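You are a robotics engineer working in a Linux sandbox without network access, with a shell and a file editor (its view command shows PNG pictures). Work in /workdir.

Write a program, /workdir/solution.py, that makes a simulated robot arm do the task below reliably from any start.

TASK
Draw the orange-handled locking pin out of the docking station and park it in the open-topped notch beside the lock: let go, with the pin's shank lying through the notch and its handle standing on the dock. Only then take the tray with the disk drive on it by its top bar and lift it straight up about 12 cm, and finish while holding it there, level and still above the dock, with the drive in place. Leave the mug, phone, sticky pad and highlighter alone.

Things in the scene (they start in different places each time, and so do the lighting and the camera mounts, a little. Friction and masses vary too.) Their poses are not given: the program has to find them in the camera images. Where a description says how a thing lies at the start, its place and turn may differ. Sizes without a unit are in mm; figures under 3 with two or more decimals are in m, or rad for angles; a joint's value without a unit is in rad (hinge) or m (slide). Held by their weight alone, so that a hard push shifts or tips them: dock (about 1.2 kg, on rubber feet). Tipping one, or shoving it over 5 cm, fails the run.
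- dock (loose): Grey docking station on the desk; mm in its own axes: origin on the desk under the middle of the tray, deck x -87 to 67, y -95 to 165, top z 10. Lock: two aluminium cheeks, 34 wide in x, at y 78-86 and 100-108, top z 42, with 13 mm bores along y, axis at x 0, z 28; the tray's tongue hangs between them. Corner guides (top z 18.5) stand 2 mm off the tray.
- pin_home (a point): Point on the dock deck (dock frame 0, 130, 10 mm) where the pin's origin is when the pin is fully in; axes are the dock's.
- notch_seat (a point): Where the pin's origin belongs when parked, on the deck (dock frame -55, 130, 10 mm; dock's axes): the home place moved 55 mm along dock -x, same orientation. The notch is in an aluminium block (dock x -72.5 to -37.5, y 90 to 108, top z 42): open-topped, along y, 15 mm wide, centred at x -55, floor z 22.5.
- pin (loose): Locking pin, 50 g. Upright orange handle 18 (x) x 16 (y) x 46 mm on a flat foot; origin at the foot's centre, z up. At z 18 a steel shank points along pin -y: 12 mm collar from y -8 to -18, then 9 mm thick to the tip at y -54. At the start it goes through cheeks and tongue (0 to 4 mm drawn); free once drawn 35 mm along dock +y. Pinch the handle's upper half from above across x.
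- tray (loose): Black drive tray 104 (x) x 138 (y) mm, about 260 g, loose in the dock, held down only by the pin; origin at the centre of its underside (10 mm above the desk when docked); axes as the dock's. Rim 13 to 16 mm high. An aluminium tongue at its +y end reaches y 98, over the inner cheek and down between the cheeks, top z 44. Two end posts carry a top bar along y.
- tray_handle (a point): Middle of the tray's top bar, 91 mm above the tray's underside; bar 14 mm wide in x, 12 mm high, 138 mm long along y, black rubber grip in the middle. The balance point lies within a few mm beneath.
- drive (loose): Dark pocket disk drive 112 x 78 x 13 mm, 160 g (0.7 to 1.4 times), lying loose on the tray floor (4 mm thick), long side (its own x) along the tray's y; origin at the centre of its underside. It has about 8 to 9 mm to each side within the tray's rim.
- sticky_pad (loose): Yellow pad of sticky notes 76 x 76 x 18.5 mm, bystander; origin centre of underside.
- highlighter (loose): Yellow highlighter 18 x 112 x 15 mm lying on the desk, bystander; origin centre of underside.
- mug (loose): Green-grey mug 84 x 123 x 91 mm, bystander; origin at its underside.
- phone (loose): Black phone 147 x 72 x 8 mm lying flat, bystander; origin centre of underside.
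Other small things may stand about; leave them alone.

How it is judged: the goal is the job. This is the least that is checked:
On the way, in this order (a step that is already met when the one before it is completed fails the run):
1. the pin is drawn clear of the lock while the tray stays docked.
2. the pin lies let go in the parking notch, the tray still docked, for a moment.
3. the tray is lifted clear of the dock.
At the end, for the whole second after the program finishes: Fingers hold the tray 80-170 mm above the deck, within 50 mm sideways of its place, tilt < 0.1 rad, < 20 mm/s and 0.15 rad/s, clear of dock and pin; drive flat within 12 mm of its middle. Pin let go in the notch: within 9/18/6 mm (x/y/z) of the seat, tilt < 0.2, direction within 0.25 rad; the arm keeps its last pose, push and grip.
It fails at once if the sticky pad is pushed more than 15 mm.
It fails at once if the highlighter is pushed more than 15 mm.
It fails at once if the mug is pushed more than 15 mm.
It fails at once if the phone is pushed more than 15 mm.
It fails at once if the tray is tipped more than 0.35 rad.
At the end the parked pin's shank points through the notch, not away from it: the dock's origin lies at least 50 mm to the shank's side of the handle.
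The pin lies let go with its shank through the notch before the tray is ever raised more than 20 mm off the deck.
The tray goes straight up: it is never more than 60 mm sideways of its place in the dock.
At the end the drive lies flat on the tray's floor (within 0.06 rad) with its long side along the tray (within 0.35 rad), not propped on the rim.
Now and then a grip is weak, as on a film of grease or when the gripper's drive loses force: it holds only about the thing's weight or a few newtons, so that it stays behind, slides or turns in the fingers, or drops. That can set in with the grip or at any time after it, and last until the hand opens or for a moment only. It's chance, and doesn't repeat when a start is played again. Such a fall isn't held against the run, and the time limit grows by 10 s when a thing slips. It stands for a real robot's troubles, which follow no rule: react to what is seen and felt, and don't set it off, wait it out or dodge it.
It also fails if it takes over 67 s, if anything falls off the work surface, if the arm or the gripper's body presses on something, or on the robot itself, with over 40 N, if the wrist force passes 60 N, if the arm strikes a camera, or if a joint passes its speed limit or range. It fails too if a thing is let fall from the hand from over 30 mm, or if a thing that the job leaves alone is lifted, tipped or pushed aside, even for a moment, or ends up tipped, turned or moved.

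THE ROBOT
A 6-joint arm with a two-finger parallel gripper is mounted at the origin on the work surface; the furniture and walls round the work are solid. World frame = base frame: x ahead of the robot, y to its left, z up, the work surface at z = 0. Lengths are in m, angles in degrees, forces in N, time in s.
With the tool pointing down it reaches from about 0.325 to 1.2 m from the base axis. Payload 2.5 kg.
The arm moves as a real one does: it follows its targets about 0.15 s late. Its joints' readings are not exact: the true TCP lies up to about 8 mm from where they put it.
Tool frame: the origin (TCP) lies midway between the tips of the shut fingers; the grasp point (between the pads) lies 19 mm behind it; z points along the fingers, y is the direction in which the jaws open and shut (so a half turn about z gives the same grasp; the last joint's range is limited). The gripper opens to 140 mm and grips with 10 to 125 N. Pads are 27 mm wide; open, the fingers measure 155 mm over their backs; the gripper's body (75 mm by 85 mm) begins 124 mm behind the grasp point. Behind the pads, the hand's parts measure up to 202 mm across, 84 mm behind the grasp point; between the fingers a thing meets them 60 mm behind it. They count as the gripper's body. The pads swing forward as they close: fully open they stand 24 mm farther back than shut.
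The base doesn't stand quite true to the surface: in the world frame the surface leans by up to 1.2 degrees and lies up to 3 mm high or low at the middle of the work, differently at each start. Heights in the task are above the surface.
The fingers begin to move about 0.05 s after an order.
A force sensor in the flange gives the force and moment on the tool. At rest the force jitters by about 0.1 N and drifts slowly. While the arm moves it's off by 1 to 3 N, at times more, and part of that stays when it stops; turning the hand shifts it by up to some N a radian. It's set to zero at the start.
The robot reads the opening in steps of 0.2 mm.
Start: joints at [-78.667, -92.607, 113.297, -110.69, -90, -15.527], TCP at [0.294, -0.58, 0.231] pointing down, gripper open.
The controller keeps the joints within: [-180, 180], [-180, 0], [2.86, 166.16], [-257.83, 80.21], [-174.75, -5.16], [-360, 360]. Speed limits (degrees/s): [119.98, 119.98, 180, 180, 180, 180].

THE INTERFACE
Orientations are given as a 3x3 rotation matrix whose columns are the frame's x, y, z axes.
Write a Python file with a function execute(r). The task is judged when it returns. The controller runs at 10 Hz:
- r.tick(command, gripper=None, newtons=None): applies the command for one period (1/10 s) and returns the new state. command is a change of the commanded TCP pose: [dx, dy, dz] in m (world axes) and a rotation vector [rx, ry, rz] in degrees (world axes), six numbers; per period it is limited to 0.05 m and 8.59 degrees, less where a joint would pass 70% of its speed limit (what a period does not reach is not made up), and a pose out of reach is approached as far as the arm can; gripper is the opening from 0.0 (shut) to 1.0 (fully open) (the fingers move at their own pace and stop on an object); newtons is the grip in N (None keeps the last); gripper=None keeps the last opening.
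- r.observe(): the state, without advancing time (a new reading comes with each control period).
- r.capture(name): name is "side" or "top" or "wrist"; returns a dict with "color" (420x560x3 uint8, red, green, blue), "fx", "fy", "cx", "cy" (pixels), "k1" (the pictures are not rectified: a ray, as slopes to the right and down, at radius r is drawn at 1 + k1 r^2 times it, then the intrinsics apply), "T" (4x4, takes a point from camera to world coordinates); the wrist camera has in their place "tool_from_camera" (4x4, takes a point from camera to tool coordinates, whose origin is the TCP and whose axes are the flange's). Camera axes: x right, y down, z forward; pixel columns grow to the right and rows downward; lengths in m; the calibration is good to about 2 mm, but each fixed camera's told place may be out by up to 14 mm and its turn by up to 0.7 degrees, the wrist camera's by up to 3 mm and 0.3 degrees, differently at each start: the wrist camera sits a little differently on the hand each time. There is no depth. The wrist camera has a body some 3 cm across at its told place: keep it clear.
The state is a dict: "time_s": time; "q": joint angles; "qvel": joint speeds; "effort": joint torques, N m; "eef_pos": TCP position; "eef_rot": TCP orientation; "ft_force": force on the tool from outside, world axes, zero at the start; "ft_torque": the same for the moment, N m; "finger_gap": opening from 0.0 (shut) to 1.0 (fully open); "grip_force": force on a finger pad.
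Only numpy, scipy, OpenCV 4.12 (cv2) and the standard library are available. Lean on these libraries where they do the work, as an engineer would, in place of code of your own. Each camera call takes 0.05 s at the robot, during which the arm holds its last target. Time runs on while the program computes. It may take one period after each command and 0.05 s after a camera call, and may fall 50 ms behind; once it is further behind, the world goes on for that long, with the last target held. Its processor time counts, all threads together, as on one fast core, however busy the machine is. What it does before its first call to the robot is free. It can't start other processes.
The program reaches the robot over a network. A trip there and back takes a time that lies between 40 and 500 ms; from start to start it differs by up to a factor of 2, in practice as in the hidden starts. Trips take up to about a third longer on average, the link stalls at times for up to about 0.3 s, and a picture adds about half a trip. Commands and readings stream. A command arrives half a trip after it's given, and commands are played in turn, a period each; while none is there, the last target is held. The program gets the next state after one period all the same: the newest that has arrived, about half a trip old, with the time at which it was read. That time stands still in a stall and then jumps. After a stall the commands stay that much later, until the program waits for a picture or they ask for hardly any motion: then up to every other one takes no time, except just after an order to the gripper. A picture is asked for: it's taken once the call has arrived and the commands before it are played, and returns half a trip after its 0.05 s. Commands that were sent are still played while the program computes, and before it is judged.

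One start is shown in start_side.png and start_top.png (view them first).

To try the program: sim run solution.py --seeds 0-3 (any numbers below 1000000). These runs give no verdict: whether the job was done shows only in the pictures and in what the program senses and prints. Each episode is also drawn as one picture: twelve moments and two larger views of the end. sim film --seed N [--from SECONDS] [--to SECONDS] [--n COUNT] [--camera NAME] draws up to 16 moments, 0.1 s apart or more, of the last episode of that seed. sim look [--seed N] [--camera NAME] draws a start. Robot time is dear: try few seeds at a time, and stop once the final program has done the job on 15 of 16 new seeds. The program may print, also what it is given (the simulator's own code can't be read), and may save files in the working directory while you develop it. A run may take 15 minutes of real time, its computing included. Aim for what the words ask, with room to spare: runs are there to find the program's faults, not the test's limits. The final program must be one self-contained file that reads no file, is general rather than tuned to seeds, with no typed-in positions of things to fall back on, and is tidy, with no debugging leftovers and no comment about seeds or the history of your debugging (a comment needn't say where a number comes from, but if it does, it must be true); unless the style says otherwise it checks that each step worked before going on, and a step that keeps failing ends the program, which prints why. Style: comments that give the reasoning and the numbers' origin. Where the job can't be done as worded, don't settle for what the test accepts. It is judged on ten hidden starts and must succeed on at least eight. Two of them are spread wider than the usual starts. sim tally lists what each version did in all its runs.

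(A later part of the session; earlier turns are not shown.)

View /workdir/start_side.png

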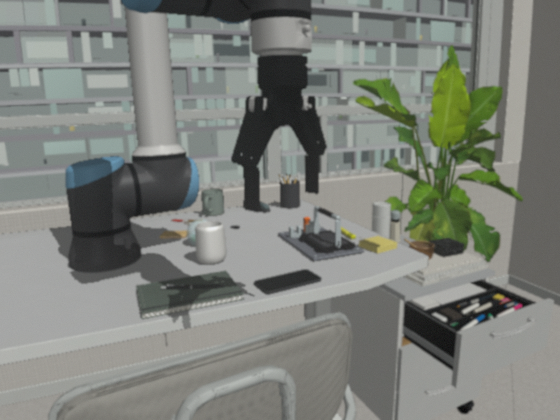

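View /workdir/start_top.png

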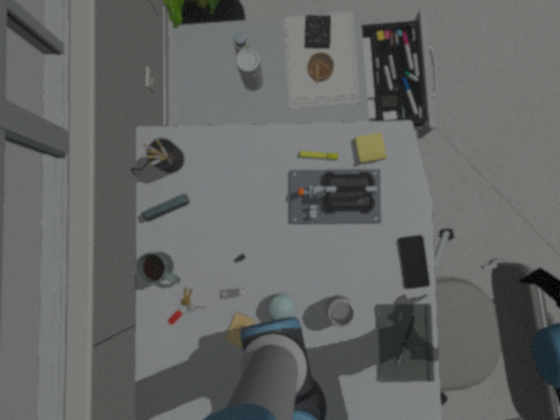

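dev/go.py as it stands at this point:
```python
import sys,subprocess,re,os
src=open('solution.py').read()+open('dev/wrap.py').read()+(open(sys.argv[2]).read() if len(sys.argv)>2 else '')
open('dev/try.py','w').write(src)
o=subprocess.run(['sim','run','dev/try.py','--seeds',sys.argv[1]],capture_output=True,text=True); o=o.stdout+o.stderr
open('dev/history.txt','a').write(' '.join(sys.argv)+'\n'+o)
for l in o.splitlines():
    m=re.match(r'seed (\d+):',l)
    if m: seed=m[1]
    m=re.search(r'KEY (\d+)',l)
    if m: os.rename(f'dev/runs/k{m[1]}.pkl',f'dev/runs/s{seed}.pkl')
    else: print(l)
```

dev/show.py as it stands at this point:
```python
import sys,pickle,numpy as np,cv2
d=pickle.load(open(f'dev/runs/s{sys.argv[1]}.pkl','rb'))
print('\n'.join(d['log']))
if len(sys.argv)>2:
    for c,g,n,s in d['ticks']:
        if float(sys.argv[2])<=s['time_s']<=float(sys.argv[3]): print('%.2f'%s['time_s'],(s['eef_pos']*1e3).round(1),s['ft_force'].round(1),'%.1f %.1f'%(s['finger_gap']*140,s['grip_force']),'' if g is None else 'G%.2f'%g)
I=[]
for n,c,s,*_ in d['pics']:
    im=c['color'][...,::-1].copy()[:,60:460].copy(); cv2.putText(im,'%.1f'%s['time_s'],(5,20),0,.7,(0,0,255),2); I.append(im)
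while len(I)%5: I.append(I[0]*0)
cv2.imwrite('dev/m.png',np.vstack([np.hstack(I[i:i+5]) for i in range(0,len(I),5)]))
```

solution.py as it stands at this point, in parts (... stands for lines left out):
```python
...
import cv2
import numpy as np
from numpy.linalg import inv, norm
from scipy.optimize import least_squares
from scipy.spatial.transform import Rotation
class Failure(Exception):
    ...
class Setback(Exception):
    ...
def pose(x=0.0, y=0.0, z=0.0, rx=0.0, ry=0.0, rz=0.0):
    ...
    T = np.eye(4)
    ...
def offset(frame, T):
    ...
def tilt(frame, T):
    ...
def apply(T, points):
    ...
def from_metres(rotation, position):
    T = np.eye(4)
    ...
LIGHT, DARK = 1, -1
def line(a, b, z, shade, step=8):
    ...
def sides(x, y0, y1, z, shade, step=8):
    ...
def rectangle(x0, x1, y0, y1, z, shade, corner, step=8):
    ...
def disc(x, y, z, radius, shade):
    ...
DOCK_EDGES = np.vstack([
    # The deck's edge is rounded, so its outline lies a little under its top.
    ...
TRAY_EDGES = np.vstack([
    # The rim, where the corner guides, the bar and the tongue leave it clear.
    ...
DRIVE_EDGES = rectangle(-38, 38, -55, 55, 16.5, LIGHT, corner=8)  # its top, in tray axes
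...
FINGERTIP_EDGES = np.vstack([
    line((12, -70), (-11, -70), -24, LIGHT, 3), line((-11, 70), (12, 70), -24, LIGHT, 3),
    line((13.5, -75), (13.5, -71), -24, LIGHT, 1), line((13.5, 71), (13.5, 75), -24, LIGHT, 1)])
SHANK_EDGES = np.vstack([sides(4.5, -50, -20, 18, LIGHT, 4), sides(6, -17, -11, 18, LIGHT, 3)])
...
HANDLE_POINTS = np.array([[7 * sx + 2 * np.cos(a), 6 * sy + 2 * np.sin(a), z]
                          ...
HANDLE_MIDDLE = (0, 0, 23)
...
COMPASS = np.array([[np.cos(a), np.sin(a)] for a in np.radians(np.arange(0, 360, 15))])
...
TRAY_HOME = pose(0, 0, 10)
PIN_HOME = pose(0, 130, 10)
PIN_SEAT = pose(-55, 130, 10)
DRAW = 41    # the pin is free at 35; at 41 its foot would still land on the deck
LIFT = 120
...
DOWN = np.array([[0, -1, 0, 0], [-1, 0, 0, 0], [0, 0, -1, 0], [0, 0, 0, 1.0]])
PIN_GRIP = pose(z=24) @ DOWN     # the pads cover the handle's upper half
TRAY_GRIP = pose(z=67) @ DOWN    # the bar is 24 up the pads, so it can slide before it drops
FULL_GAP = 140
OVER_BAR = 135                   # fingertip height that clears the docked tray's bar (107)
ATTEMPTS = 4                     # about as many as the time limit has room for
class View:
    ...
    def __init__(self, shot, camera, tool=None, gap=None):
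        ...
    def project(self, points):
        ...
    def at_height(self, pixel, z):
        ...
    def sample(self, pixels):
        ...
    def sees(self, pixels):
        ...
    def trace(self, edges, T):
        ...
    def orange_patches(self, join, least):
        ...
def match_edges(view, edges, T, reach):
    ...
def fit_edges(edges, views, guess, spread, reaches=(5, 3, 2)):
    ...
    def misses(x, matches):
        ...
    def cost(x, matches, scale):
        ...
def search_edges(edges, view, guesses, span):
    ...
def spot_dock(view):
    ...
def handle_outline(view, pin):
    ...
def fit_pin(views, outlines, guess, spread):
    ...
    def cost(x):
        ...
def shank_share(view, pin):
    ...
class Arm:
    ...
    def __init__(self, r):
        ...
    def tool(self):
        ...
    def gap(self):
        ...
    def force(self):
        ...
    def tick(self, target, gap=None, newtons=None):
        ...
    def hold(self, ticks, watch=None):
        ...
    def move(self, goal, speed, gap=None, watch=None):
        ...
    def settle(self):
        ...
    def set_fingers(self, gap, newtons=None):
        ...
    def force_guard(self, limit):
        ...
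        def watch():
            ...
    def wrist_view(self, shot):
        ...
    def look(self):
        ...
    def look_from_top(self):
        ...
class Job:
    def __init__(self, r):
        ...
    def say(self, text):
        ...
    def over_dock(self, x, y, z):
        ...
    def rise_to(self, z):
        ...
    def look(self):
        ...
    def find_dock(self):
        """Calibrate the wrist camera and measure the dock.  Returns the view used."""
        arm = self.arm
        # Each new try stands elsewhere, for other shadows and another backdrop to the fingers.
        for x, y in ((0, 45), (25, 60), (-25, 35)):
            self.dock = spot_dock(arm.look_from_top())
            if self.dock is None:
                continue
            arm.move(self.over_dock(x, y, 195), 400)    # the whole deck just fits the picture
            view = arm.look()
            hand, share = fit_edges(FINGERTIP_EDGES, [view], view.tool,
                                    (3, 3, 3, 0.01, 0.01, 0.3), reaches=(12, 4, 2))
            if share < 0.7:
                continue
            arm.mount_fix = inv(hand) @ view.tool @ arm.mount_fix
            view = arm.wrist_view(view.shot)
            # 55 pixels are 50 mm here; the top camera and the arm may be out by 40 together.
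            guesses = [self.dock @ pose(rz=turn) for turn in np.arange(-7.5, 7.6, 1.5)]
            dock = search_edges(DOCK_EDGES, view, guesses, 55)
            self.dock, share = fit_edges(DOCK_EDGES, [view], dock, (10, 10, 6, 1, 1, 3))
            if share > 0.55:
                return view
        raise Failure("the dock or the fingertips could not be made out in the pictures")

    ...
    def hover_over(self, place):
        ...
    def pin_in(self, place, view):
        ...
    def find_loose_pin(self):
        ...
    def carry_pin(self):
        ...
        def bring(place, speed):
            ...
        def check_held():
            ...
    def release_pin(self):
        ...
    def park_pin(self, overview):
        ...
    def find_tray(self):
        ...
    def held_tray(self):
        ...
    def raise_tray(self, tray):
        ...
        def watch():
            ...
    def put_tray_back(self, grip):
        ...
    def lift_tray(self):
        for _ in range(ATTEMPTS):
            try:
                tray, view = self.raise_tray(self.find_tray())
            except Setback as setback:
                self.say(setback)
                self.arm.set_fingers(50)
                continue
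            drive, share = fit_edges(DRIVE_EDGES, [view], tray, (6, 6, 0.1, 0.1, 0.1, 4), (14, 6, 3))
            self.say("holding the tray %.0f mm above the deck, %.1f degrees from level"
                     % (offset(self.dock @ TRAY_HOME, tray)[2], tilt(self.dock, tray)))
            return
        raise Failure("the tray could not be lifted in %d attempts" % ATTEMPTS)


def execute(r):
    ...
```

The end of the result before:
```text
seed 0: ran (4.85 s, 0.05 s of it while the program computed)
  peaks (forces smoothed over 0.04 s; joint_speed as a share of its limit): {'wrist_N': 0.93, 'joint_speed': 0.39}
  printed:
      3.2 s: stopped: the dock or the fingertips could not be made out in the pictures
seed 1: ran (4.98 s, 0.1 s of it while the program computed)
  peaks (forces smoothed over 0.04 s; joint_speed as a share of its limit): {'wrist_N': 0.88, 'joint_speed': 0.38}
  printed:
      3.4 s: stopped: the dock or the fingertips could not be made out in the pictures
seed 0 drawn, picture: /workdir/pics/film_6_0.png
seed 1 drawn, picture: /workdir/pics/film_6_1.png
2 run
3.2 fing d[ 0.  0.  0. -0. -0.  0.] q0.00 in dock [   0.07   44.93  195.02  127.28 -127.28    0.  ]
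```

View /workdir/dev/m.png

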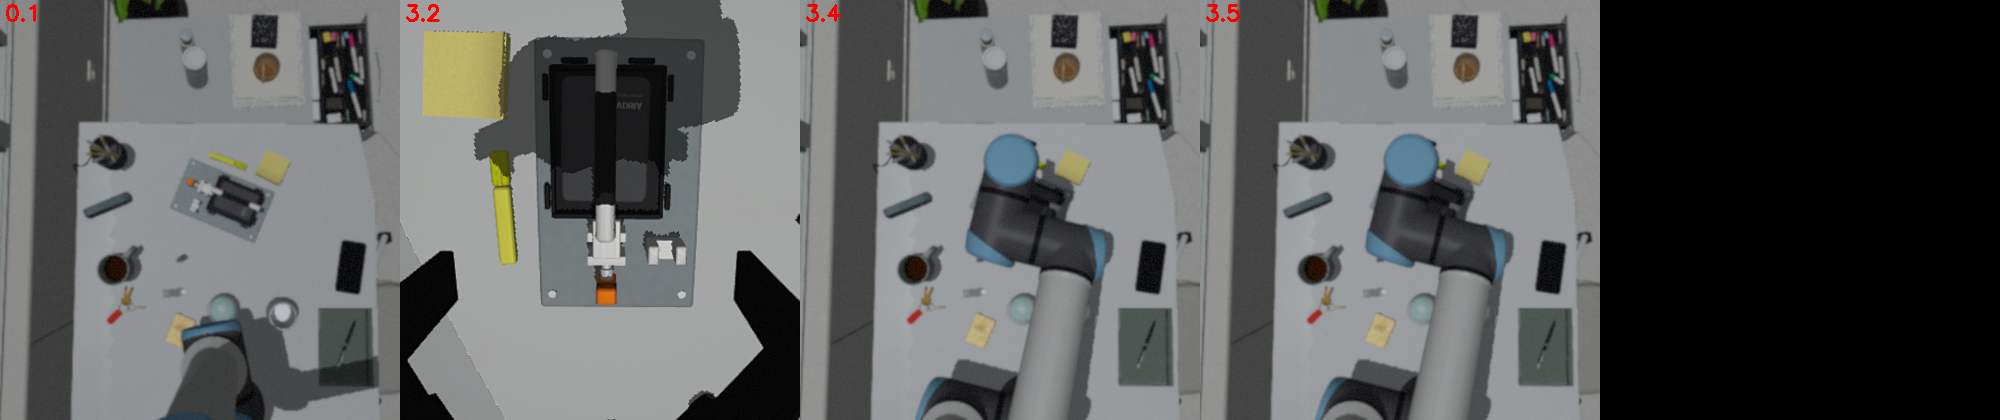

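```bash
cd /workdir; python3 - <<'E'
s=open('solution.py').read()
s=s.replace('''        # Each new try stands elsewhere, for other shadows and another backdrop to the fingers.
        for x, y in ((0, 45), (25, 60), (-25, 35)):
            self.dock = spot_dock(arm.look_from_top())
            if self.dock is None:
                continue
''','''        for _ in range(ATTEMPTS):
            self.dock = spot_dock(arm.look_from_top())
            if self.dock is not None:
                break
        else:
            raise Failure("the dock is not to be seen in the top picture")
        # Each new try stands elsewhere, for other shadows and another backdrop to the fingers.
        for x, y in ((0, 45), (25, 60), (-25, 30)):
''')
s=s.replace('''fit_edges(FINGERTIP_EDGES, [view], view.tool,''','''fit_edges(FINGERTIP_EDGES, [View(view.shot, view.camera)], view.tool,''')
s=s.replace('''            self.dock, share = fit_edges(DOCK_EDGES, [view], dock, (10, 10, 6, 1, 1, 3))
            if share > 0.55:
''','''            dock, share = fit_edges(DOCK_EDGES, [view], dock, (10, 10, 6, 1, 1, 3))
            if share > 0.55:
                self.dock = dock
''')
open('solution.py','w').write(s)
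E
cat > dev/t3.py <<'E'
import sys,pickle; sys.path.insert(0,'.')
from solution import *
np.set_printoptions(precision=2,suppress=True)
for sd in (0,1):
    d=pickle.load(open(f'dev/runs/s{sd}.pkl','rb'))
    class R:
        def observe(s): return d['pics'][1][2]
        def tick(s,*a,**k): return s.observe()
        def capture(s,n): return d['pics'][n=='wrist'][1]
    j=Job(R()); v=j.find_dock(); print(offset(np.eye(4),j.dock),offset(np.eye(4),j.arm.mount_fix),j.pin_in(PIN_HOME,v),offset(j.dock,j.find_tray()))
E
python3 dev/t3.py && python3 dev/go.py 0-1; python3 dev/show.py 0 5 30
```

View /workdir/dev/m.png

```text
[577.44 -14.13   7.8    0.13  -0.45 -22.67] [ 2.04 -1.79  2.58 -0.    0.    0.04] True [-0.11  0.08  9.97  0.02 -0.   -0.02]
[577.19  26.06   4.58  -0.41   0.7   20.12] [ 1.53  1.    2.12  0.    0.   -0.02] True [-0.22 -0.01 10.01  0.01 -0.02  0.01]
seed 0: ran (25.87 s)
  peaks (forces smoothed over 0.04 s; joint_speed as a share of its limit): {'wrist_N': 7.54, 'joint_speed': 0.39}
  printed:
     14.6 s: the pin is parked
     24.6 s: holding the tray 117 mm above the deck, 0.2 degrees from level
seed 1: ran (24.95 s)
  peaks (forces smoothed over 0.04 s; joint_speed as a share of its limit): {'wrist_N': 7.72, 'joint_speed': 0.38}
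  printed:
     13.8 s: the pin is parked
     23.6 s: holding the tray 117 mm above the deck, 0.5 degrees from level
seed 0 drawn, picture: /workdir/pics/film_8_0.png
seed 1 drawn, picture: /workdir/pics/film_8_1.png
2 run
3.2 fing d[-2.04  1.8  -2.58  0.   -0.   -0.04] q1.00 in dock [  -1.72   46.97  197.6   127.32 -127.23    0.  ]
3.2 dock d[-0.57 -3.96  7.8   0.21 -0.42 -0.67] q0.97 in dock [577.44 -14.13   7.8    0.13  -0.45 -22.67]
4.8 dock d[-0.17  0.14  0.11 -0.2   0.13  0.07] q0.79 in dock [577.34 -13.93   7.91  -0.05  -0.29 -22.6 ]
4.8 pin [ -0.75 135.56  10.12   3.4   -0.21  -0.2 ] miss 0.28
6.6 dock d[-1.11  0.41 -0.02 -0.    0.    0.05] q0.90 in dock [576.47 -13.13   7.88  -0.05  -0.29 -22.55]
6.6 outline change 29.7 33.0
9.2 dock d[-0.44  0.52  0.02  0.   -0.   -0.09] q0.96 in dock [576.26 -12.48   7.9   -0.04  -0.29 -22.64]
9.2 outline change 2.2 2.2
10.8 dock d[-0.53 -0.32  0.04  0.   -0.   -0.22] q0.79 in dock [575.65 -12.57   7.94  -0.04  -0.29 -22.86]
10.8 outline change 0.0 0.7
12.5 dock d[ 0.57 -0.53  0.03  0.   -0.    0.15] q0.88 in dock [575.96 -13.28   7.97  -0.04  -0.3  -22.7 ]
12.5 outline change 0.7 1.0
14.6 dock d[ 0.17  0.21  0.03  0.   -0.   -0.05] q0.91 in dock [576.2  -13.15   8.    -0.04  -0.3  -22.75]
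14.6 pin [-54.75 131.84   9.99   3.09  -0.34  -0.55] miss 0.36
16.2 dock d[ 1.37 -0.58 -0.02  0.   -0.    0.08] q0.98 in dock [577.24 -14.21   7.99  -0.04  -0.3  -22.67]
16.2 tray d[-0.23 -0.06 -0.02  0.02 -0.01 -0.07] q0.84 in dock [-0.23 -0.06  9.98  0.02 -0.01 -0.07]
20.0 tray d[ 0.08 -0.09 -2.68 -0.22 -0.09 -0.06] q0.89 in dock [ -0.48  -0.2  105.98  -0.21  -0.06  -0.13]
22.9 tray d[ 0.09 -0.07 -2.85 -0.23 -0.1  -0.06] q0.95 in dock [ -0.45  -0.16 217.75  -0.24  -0.05  -0.13]
24.6 tray d[ 0.08 -0.07 -2.85 -0.23 -0.1  -0.05] q0.95 in dock [ -0.42  -0.18 217.81  -0.24  -0.05  -0.12]
24.6 drive d[ 2.25 -4.24  0.02 -0.01 -0.   -0.57] q0.62 in dock [  1.9   -4.81 126.84  -0.25  -0.06  -0.69]
5.05 [627.7 108.5  85.1] [ 3.5 -2.6  0.5] 44.1 0.0 
5.15 [626.9 108.5  78.7] [ 2.2 -3.1 -0.6] 44.1 0.0 
5.25 [626.9 108.5  74.5] [ 3.  -3.5  0.6] 44.1 0.0 
5.35 [627.2 108.8  69.4] [ 3.4 -2.   1.2] 44.1 0.0 
5.45 [627.4 109.2  62.9] [ 3.2 -2.6  0.8] 44.1 0.0 
5.55 [627.6 109.5  55.9] [ 3.5 -2.1  1. ] 44.1 0.0 
5.65 [627.7 109.9  49.5] [ 2.9 -2.3  0.5] 44.1 0.0 
5.75 [627.8 110.1  45. ] [ 3.7 -2.5  0.2] 44.1 0.0 
5.85 [627.8 110.2  42.8] [ 3.5 -2.1 -0.1] 44.1 0.0 
5.95 [627.9 110.3  42.2] [ 3.7 -2.4  0.2] 44.1 0.0 
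6.05 [627.9 110.3  42.1] [ 3.4 -2.4  0.4] 44.1 0.0 G0.00
6.15 [628.  110.3  42. ] [ 3.7 -2.3  0.1] 23.8 0.0 
6.25 [628.1 110.3  42.2] [ 3.6 -2.4  2.2] 16.6 31.1 
6.35 [628.1 110.3  42.2] [ 3.6 -2.4  2.3] 16.6 31.1 
6.45 [628.1 110.3  42.2] [ 3.5 -2.3 -0.2] 17.6 9.1 
6.68 [628.  110.2  42.1] [ 3.9 -3.1  0.4] 17.8 2.8 
6.78 [627.9 110.5  42.1] [ 2.8 -2.8  0.1] 17.8 2.8 
6.88 [628.  111.2  42.2] [ 3.4 -2.3  0.1] 17.8 2.8 
6.98 [628.4 112.1  42.5] [ 3.1 -2.1 -0. ] 17.8 2.8 
7.08 [628.8 113.3  42.5] [ 3.3 -2.7 -0.1] 17.8 2.8 
7.18 [629.7 115.4  42.5] [ 2.9 -2.5  0.2] 17.8 2.8 
7.28 [631.  118.4  42.5] [ 3.6 -2.9 -0.1] 17.8 2.8 
7.38 [632.5 122.1  42.5] [ 3.4 -3.2  0.1] 17.8 2.8 
7.48 [634.2 126.3  42.5] [ 3.6 -2.7 -0.2] 17.8 2.8 
7.58 [636.2 130.6  42.7] [ 3.7 -3.   1.5] 16.4 33.9 
7.68 [638.  134.8  42.7] [ 2.6 -3.4  2.9] 16.4 34.0 
7.78 [639.6 138.5  42.8] [ 3.3 -2.9  2.7] 16.4 34.0 
7.88 [640.8 141.5  42.8] [ 3.  -3.7  3.9] 16.4 34.0 
7.98 [641.7 143.4  42.8] [ 2.9 -3.7  3.3] 16.4 34.0 
8.08 [642.  144.4  42.8] [ 3.3 -3.4  3.4] 16.4 34.0 
8.18 [642.2 144.6  42.8] [ 3.1 -3.8  3.5] 16.4 34.0 
8.28 [642.2 144.7  42.8] [ 2.8 -3.7  3.4] 16.4 34.0 
8.38 [642.2 144.7  42.8] [ 2.8 -3.5  3.5] 16.4 34.0 
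8.48 [642.1 144.7  42.8] [ 3.  -3.7  3.6] 16.4 34.0 
8.58 [642.2 144.7  42.8] [ 2.9 -3.5  3.6] 16.4 34.0 
8.68 [642.2 144.7  42.8] [ 2.8 -3.7  3.5] 16.4 34.0 
8.78 [642.2 144.7  42.8] [ 3.  -3.6  3.5] 16.4 34.0 
8.88 [642.2 144.7  42.8] [ 2.8 -3.7  3.4] 16.4 34.0 
8.98 [642.2 144.7  42.8] [ 2.7 -3.8  3.7] 16.4 34.0 
9.08 [642.2 144.7  42.8] [ 2.7 -3.6  3.6] 16.4 34.0 
9.32 [642.2 144.7  42.8] [ 3.  -3.8  3.4] 16.4 34.0 
9.42 [641.8 144.9  42.8] [ 4.2 -3.2  2. ] 16.4 33.9 
9.45 [641.5 145.1  42.9] [ 4.2 -3.   1.8] 16.4 33.9 
9.62 [636.6 147.1  43. ] [ 4.4 -2.9 -0.4] 16.4 33.7 
9.72 [631.7 149.2  43.2] [ 3.5 -2.9 -1.2] 16.4 33.7 
9.82 [625.8 151.7  43.5] [ 4.2 -2.4 -0.8] 16.4 33.7 
9.92 [619.2 154.5  43.9] [ 3.5 -2.3 -0.4] 16.4 33.7 
10.02 [612.9 157.3  44.3] [ 3.  -2.3 -1.2] 16.4 33.7 
10.12 [606.5 160.   44.7] [ 4.5 -2.3 -1. ] 16.4 33.7 
10.22 [600.7 162.5  45. ] [ 3.1 -2.6 -0.9] 16.4 33.7 
10.32 [596.1 164.4  45.4] [ 3.4 -2.9 -0.6] 16.4 33.7 
10.42 [593.1 165.7  45.5] [ 3.3 -2.2 -0.4] 16.4 33.7 
10.52 [591.6 166.3  45.6] [ 3.5 -2.  -0.9] 16.4 33.7 
10.62 [591.2 166.5  45.7] [ 3.6 -2.2 -0.6] 16.4 33.7 
10.85 [591.1 166.5  45.7] [ 3.7 -2.1 -0.8] 16.4 33.7 
10.95 [590.9 165.9  45.7] [ 3.9 -2.1 -0.9] 16.4 33.7 
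11.05 [590.3 164.4  45.7] [ 3.9 -2.2 -0.9] 16.4 33.7 
11.15 [589.7 162.9  45.7] [ 3.2 -2.2 -1.3] 16.4 33.7 
11.25 [589.1 161.5  45.7] [ 3.3 -2.1 -1. ] 16.4 33.7 
11.35 [588.1 159.1  45.7] [ 3.  -1.8 -1. ] 16.4 33.7 
11.45 [586.8 156.   45.7] [ 3.5 -2.  -1.2] 16.4 33.7 
11.55 [585.1 152.1  45.7] [ 3.7 -1.6 -0.7] 16.4 33.7 
11.65 [583.4 147.7  45.7] [ 3.6 -1.9 -0.1] 16.4 33.7 
11.75 [581.4 143.3  45.7] [ 3.8 -2.8 -0.7] 16.4 33.7 
11.85 [579.6 139.   45.7] [ 3.4 -2.5 -0.6] 16.4 33.7 
11.95 [578.  135.2  45.7] [ 4.4 -2.4 -1.1] 16.4 33.7 
12.05 [576.7 132.2  45.7] [ 3.2 -2.3 -1.2] 16.4 33.7 
12.15 [575.9 130.3  45.7] [ 3.9 -2.2 -0.8] 16.4 33.7 
12.25 [575.6 129.4  45.7] [ 3.6 -1.8 -0.8] 16.4 33.7 
12.35 [575.5 129.2  45.7] [ 3.5 -1.8 -0.8] 16.4 33.7 
12.58 [575.4 129.1  45.7] [ 3.5 -1.7 -0.7] 16.4 33.7 
12.68 [575.5 129.   45.5] [ 3.4 -1.8 -0.8] 16.4 33.7 
12.78 [575.5 128.9  44.9] [ 3.4 -1.6 -0.3] 16.4 33.7 
12.88 [575.4 128.7  43.8] [ 3.5 -1.9 -0.3] 16.4 33.7 
12.98 [575.4 128.5  42.9] [ 3.5 -2.4 -0.3] 16.4 33.7 
13.08 [575.4 128.4  42.5] [ 3.  -2.1  3.2] 16.4 33.9 
13.18 [575.5 128.4  42.4] [ 2.7 -2.   3.3] 16.4 34.0 G0.31
13.28 [575.5 128.4  42.3] [ 3.5 -2.6  0.2] 38.7 0.0 
13.38 [575.5 128.3  42.3] [ 3.6 -2.4 -0.1] 44.1 0.0 
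13.48 [575.4 128.3  42.2] [ 3.4 -2.3 -0. ] 44.1 0.0 
13.58 [575.3 128.4  43.3] [ 3.6 -2.5 -0.4] 44.1 0.0 
13.68 [575.2 128.4  47.6] [ 3.7 -2.3 -1. ] 44.1 0.0 
13.78 [575.3 128.4  55.4] [ 3.3 -2.1 -0.4] 44.1 0.0 
13.88 [575.4 128.4  64.6] [ 2.9 -2.2 -0.6] 44.1 0.0 
13.98 [575.5 128.4  72.1] [ 3.  -2.2  0.7] 44.1 0.0 G0.34
14.08 [575.5 128.9  78.2] [ 3.1 -2.3 -0.2] 48.0 0.0 
14.18 [575.9 129.9  85.7] [ 3.2 -2.5 -0.1] 48.0 0.0 
14.28 [576.4 130.8  91.5] [ 3.3 -2.3  0.1] 48.0 0.0 
14.38 [576.5 131.1  93.3] [ 3.3 -2.7 -0.6] 48.0 0.0 
14.48 [576.4 131.2  93.7] [ 3.3 -2.6 -0.5] 48.0 0.0 
14.72 [576.3 131.2  93.8] [ 3.5 -2.8 -0.8] 48.0 0.0 
14.82 [576.1 131.2  96.3] [ 3.3 -2.5 -1.5] 48.0 0.0 
14.92 [576.  131.2 105.5] [ 3.4 -3.  -2.1] 48.0 0.0 
15.02 [576.3 131.2 120.2] [ 2.9 -2.9 -1.1] 48.0 0.0 
15.12 [576.5 131.2 133.6] [ 3.1 -1.7  0.5] 48.0 0.0 G0.71
15.22 [576.8 129.  140.7] [ 3.4 -1.2  0.2] 70.4 0.0 
15.32 [577.6 120.7 143.8] [ 2.8 -0.8 -0.3] 95.4 0.0 
15.42 [579.3 105.  146.3] [ 2.7 -1.5  0.4] 100.0 0.0 
15.52 [581.9  84.2 149.2] [ 2.5 -2.3 -0.2] 100.0 0.0 
15.62 [584.5  61.9 152.3] [ 4.9 -2.7  0.5] 100.0 0.0 
15.72 [586.7  42.  155. ] [ 3.9 -2.9  0.3] 100.0 0.0 
15.82 [588.3  28.2 156.9] [ 3.3 -3.4 -0. ] 100.0 0.0 
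15.92 [588.9  21.7 157.7] [ 3.5 -2.3 -0.4] 100.0 0.0 
16.02 [589.   19.9 158. ] [ 3.2 -1.8 -0.2] 100.0 0.0 
16.12 [589.   19.5 158. ] [ 3.4 -1.7 -0.3] 100.0 0.0 
16.34 [589.   19.4 158. ] [ 3.5 -1.5 -0.2] 100.0 0.0 G0.36
16.40 [588.9  18.6 157.6] [ 3.2 -1.6 -0.1] 88.0 0.0 
16.54 [586.2  11.1 151.3] [ 3.5 -2.   0. ] 52.6 0.0 
16.64 [582.9   2.8 144.2] [ 3.4 -1.2  0.5] 50.1 0.0 
16.74 [579.5  -6.1 136.7] [ 3.3 -2.2 -0.4] 50.1 0.0 
16.84 [577.3 -11.6 131.4] [ 3.8 -2.6 -0.1] 50.1 0.0 
16.94 [576.7 -13.4 127.4] [ 3.3 -2.9  0.1] 50.1 0.0 
17.04 [576.7 -14.  121.4] [ 3.2 -2.6  1.5] 50.1 0.0 
17.14 [576.6 -14.  113.3] [ 3.6 -1.7  0.6] 50.1 0.0 
17.24 [576.6 -14.1 104.3] [ 3.3 -2.8  0.3] 50.1 0.0 
17.34 [576.6 -14.1  95.9] [ 3.4 -2.7 -0.4] 50.1 0.0 
17.44 [576.5 -14.1  89.5] [ 3.  -3.  -0.8] 50.1 0.0 
17.54 [576.5 -14.1  86.2] [ 3.2 -2.6 -0.6] 50.1 0.0 
17.64 [576.5 -14.   85.2] [ 3.2 -2.6 -0.7] 50.1 0.0 
17.74 [576.6 -14.1  85.1] [ 2.7 -2.5 -0.4] 50.1 0.0 
17.84 [576.6 -14.1  85. ] [ 2.8 -2.2 -0.4] 50.1 0.0 G0.00
17.94 [576.7 -14.1  85. ] [ 2.8 -2.5 -0.5] 33.9 0.0 
18.04 [576.7 -14.1  85.1] [ 0.1 -1.5 10.9] 11.0 79.4 
18.14 [576.9 -14.2  85.2] [ 2.1 -1.9  4.9] 11.0 79.3 
18.24 [576.9 -14.2  85.3] [ 2.1 -1.9  4.4] 11.0 79.3 
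18.34 [576.8 -14.1  85.3] [ 4.  -2.7 -1.4] 11.0 78.6 
18.44 [576.3 -14.   85.7] [ 3.2 -2.3 -4.5] 11.0 78.3 
18.54 [576.2 -14.   87.3] [ 3.4 -2.2 -4. ] 11.0 78.3 
18.64 [576.3 -14.   89.5] [ 2.9 -2.1 -4.5] 11.0 78.3 
18.74 [576.3 -14.   91.3] [ 3.  -2.4 -4.4] 11.0 78.3 
18.84 [576.3 -14.   92.2] [ 3.  -2.2 -5. ] 11.0 78.3 
18.94 [576.3 -14.   92.6] [ 3.6 -2.7 -4.6] 11.0 78.3 
19.04 [576.3 -14.   92.6] [ 3.4 -2.6 -4.9] 11.0 78.3 
19.14 [576.2 -14.   92.7] [ 3.3 -2.6 -4.9] 11.0 78.3 
19.24 [576.2 -14.   92.7] [ 3.4 -2.3 -4.7] 11.0 78.3 
19.34 [576.2 -14.   92.6] [ 3.5 -2.4 -4.9] 11.0 78.3 
19.44 [576.3 -14.   92.7] [ 3.5 -2.4 -4.8] 11.0 78.3 
19.54 [576.2 -14.   92.7] [ 3.5 -2.7 -4.7] 11.0 78.3 
19.64 [576.2 -14.   92.6] [ 3.5 -2.2 -4.7] 11.0 78.3 
19.74 [576.2 -14.   92.6] [ 3.4 -2.6 -4.8] 11.0 78.3 
19.84 [576.2 -14.   92.6] [ 3.8 -2.3 -4.8] 11.0 78.3 
20.09 [576.2 -14.   92.6] [ 3.6 -2.5 -4.9] 11.0 78.3 
20.19 [576.2 -13.9  93.1] [ 3.7 -2.5 -4.9] 11.0 78.3 
20.29 [576.2 -14.   94.9] [ 3.5 -2.6 -5.2] 11.0 78.3 
20.39 [576.1 -13.9  98.5] [ 3.6 -2.4 -4.6] 11.0 78.3 
20.49 [576.1 -13.9 104.1] [ 3.2 -2.4 -5.4] 11.0 78.3 
20.59 [576.1 -13.9 111.3] [ 4.1 -2.2 -5.2] 11.0 78.3 
20.69 [576.1 -13.9 119.7] [ 3.9 -2.3 -5. ] 11.0 78.3 
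20.79 [576.1 -13.9 129.1] [ 3.3 -2.7 -4.7] 11.0 78.3 
20.89 [576.1 -13.9 139.1] [ 3.3 -2.8 -5.1] 11.0 78.3 
20.99 [576.1 -13.9 149.5] [ 3.2 -2.8 -4.3] 11.0 78.3 
21.09 [576.  -13.9 159.8] [ 4.  -2.5 -4.7] 11.0 78.3 
21.19 [576.  -13.9 169.8] [ 3.7 -2.3 -3.9] 11.0 78.3 
21.29 [575.9 -13.9 179. ] [ 3.3 -1.5 -5. ] 11.0 78.3 
21.39 [575.9 -13.8 187.3] [ 3.2 -2.3 -4.3] 11.0 78.3 
21.49 [575.9 -13.8 194.2] [ 2.9 -2.  -4.7] 11.0 78.3 
21.59 [575.9 -13.8 199.5] [ 3.5 -2.4 -4.8] 11.0 78.3 
21.69 [575.9 -13.8 202.8] [ 3.2 -2.1 -4.3] 11.0 78.3 
21.79 [575.8 -13.8 204.2] [ 3.6 -1.6 -4.5] 11.0 78.3 
21.89 [575.8 -13.8 204.5] [ 3.4 -2.  -4.8] 11.0 78.3 
21.99 [575.8 -13.8 204.6] [ 3.7 -2.1 -4.5] 11.0 78.3 
22.09 [575.8 -13.8 204.6] [ 3.5 -1.9 -4.4] 11.0 78.3 
22.19 [575.8 -13.8 204.6] [ 3.6 -1.9 -4.5] 11.0 78.3 
22.29 [575.8 -13.8 204.6] [ 3.5 -2.2 -4.7] 11.0 78.3 
22.39 [575.7 -13.8 204.6] [ 3.5 -2.3 -4.6] 11.0 78.3 
22.49 [575.7 -13.8 204.6] [ 3.6 -1.9 -4.7] 11.0 78.3 
22.59 [575.8 -13.8 204.6] [ 3.6 -2.  -4.3] 11.0 78.3 
22.69 [575.8 -13.8 204.6] [ 3.5 -2.  -4.6] 11.0 78.3 
22.79 [575.7 -13.8 204.6] [ 3.5 -1.9 -4.7] 11.0 78.3 
23.02 [575.8 -13.8 204.6] [ 3.5 -2.  -4.3] 11.0 78.3 
23.12 [575.8 -13.8 204.6] [ 3.7 -2.  -4.6] 11.0 78.3 
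23.22 [575.7 -13.8 204.6] [ 3.5 -1.8 -4.6] 11.0 78.3 
23.32 [575.7 -13.8 204.6] [ 3.5 -1.9 -4.5] 11.0 78.3 
23.42 [575.7 -13.8 204.6] [ 3.3 -1.9 -4.5] 11.0 78.3 
23.52 [575.7 -13.8 204.6] [ 3.3 -1.8 -4.6] 11.0 78.3 
23.62 [575.8 -13.8 204.6] [ 3.3 -1.9 -4.6] 11.0 78.3 
23.72 [575.8 -13.8 204.6] [ 3.4 -1.8 -4.5] 11.0 78.3 
23.82 [575.7 -13.8 204.6] [ 3.3 -2.  -4.7] 11.0 78.3 
23.92 [575.7 -13.8 204.6] [ 3.4 -2.1 -4.5] 11.0 78.3 
24.02 [575.7 -13.8 204.6] [ 3.3 -1.8 -4.7] 11.0 78.3 
24.12 [575.7 -13.8 204.6] [ 3.5 -1.8 -4.4] 11.0 78.3 
24.22 [575.8 -13.8 204.7] [ 3.6 -1.9 -4.4] 11.0 78.3 
24.32 [575.7 -13.8 204.6] [ 3.5 -1.9 -4.7] 11.0 78.3 
24.42 [575.7 -13.8 204.6] [ 3.5 -1.9 -4.6] 11.0 78.3
```

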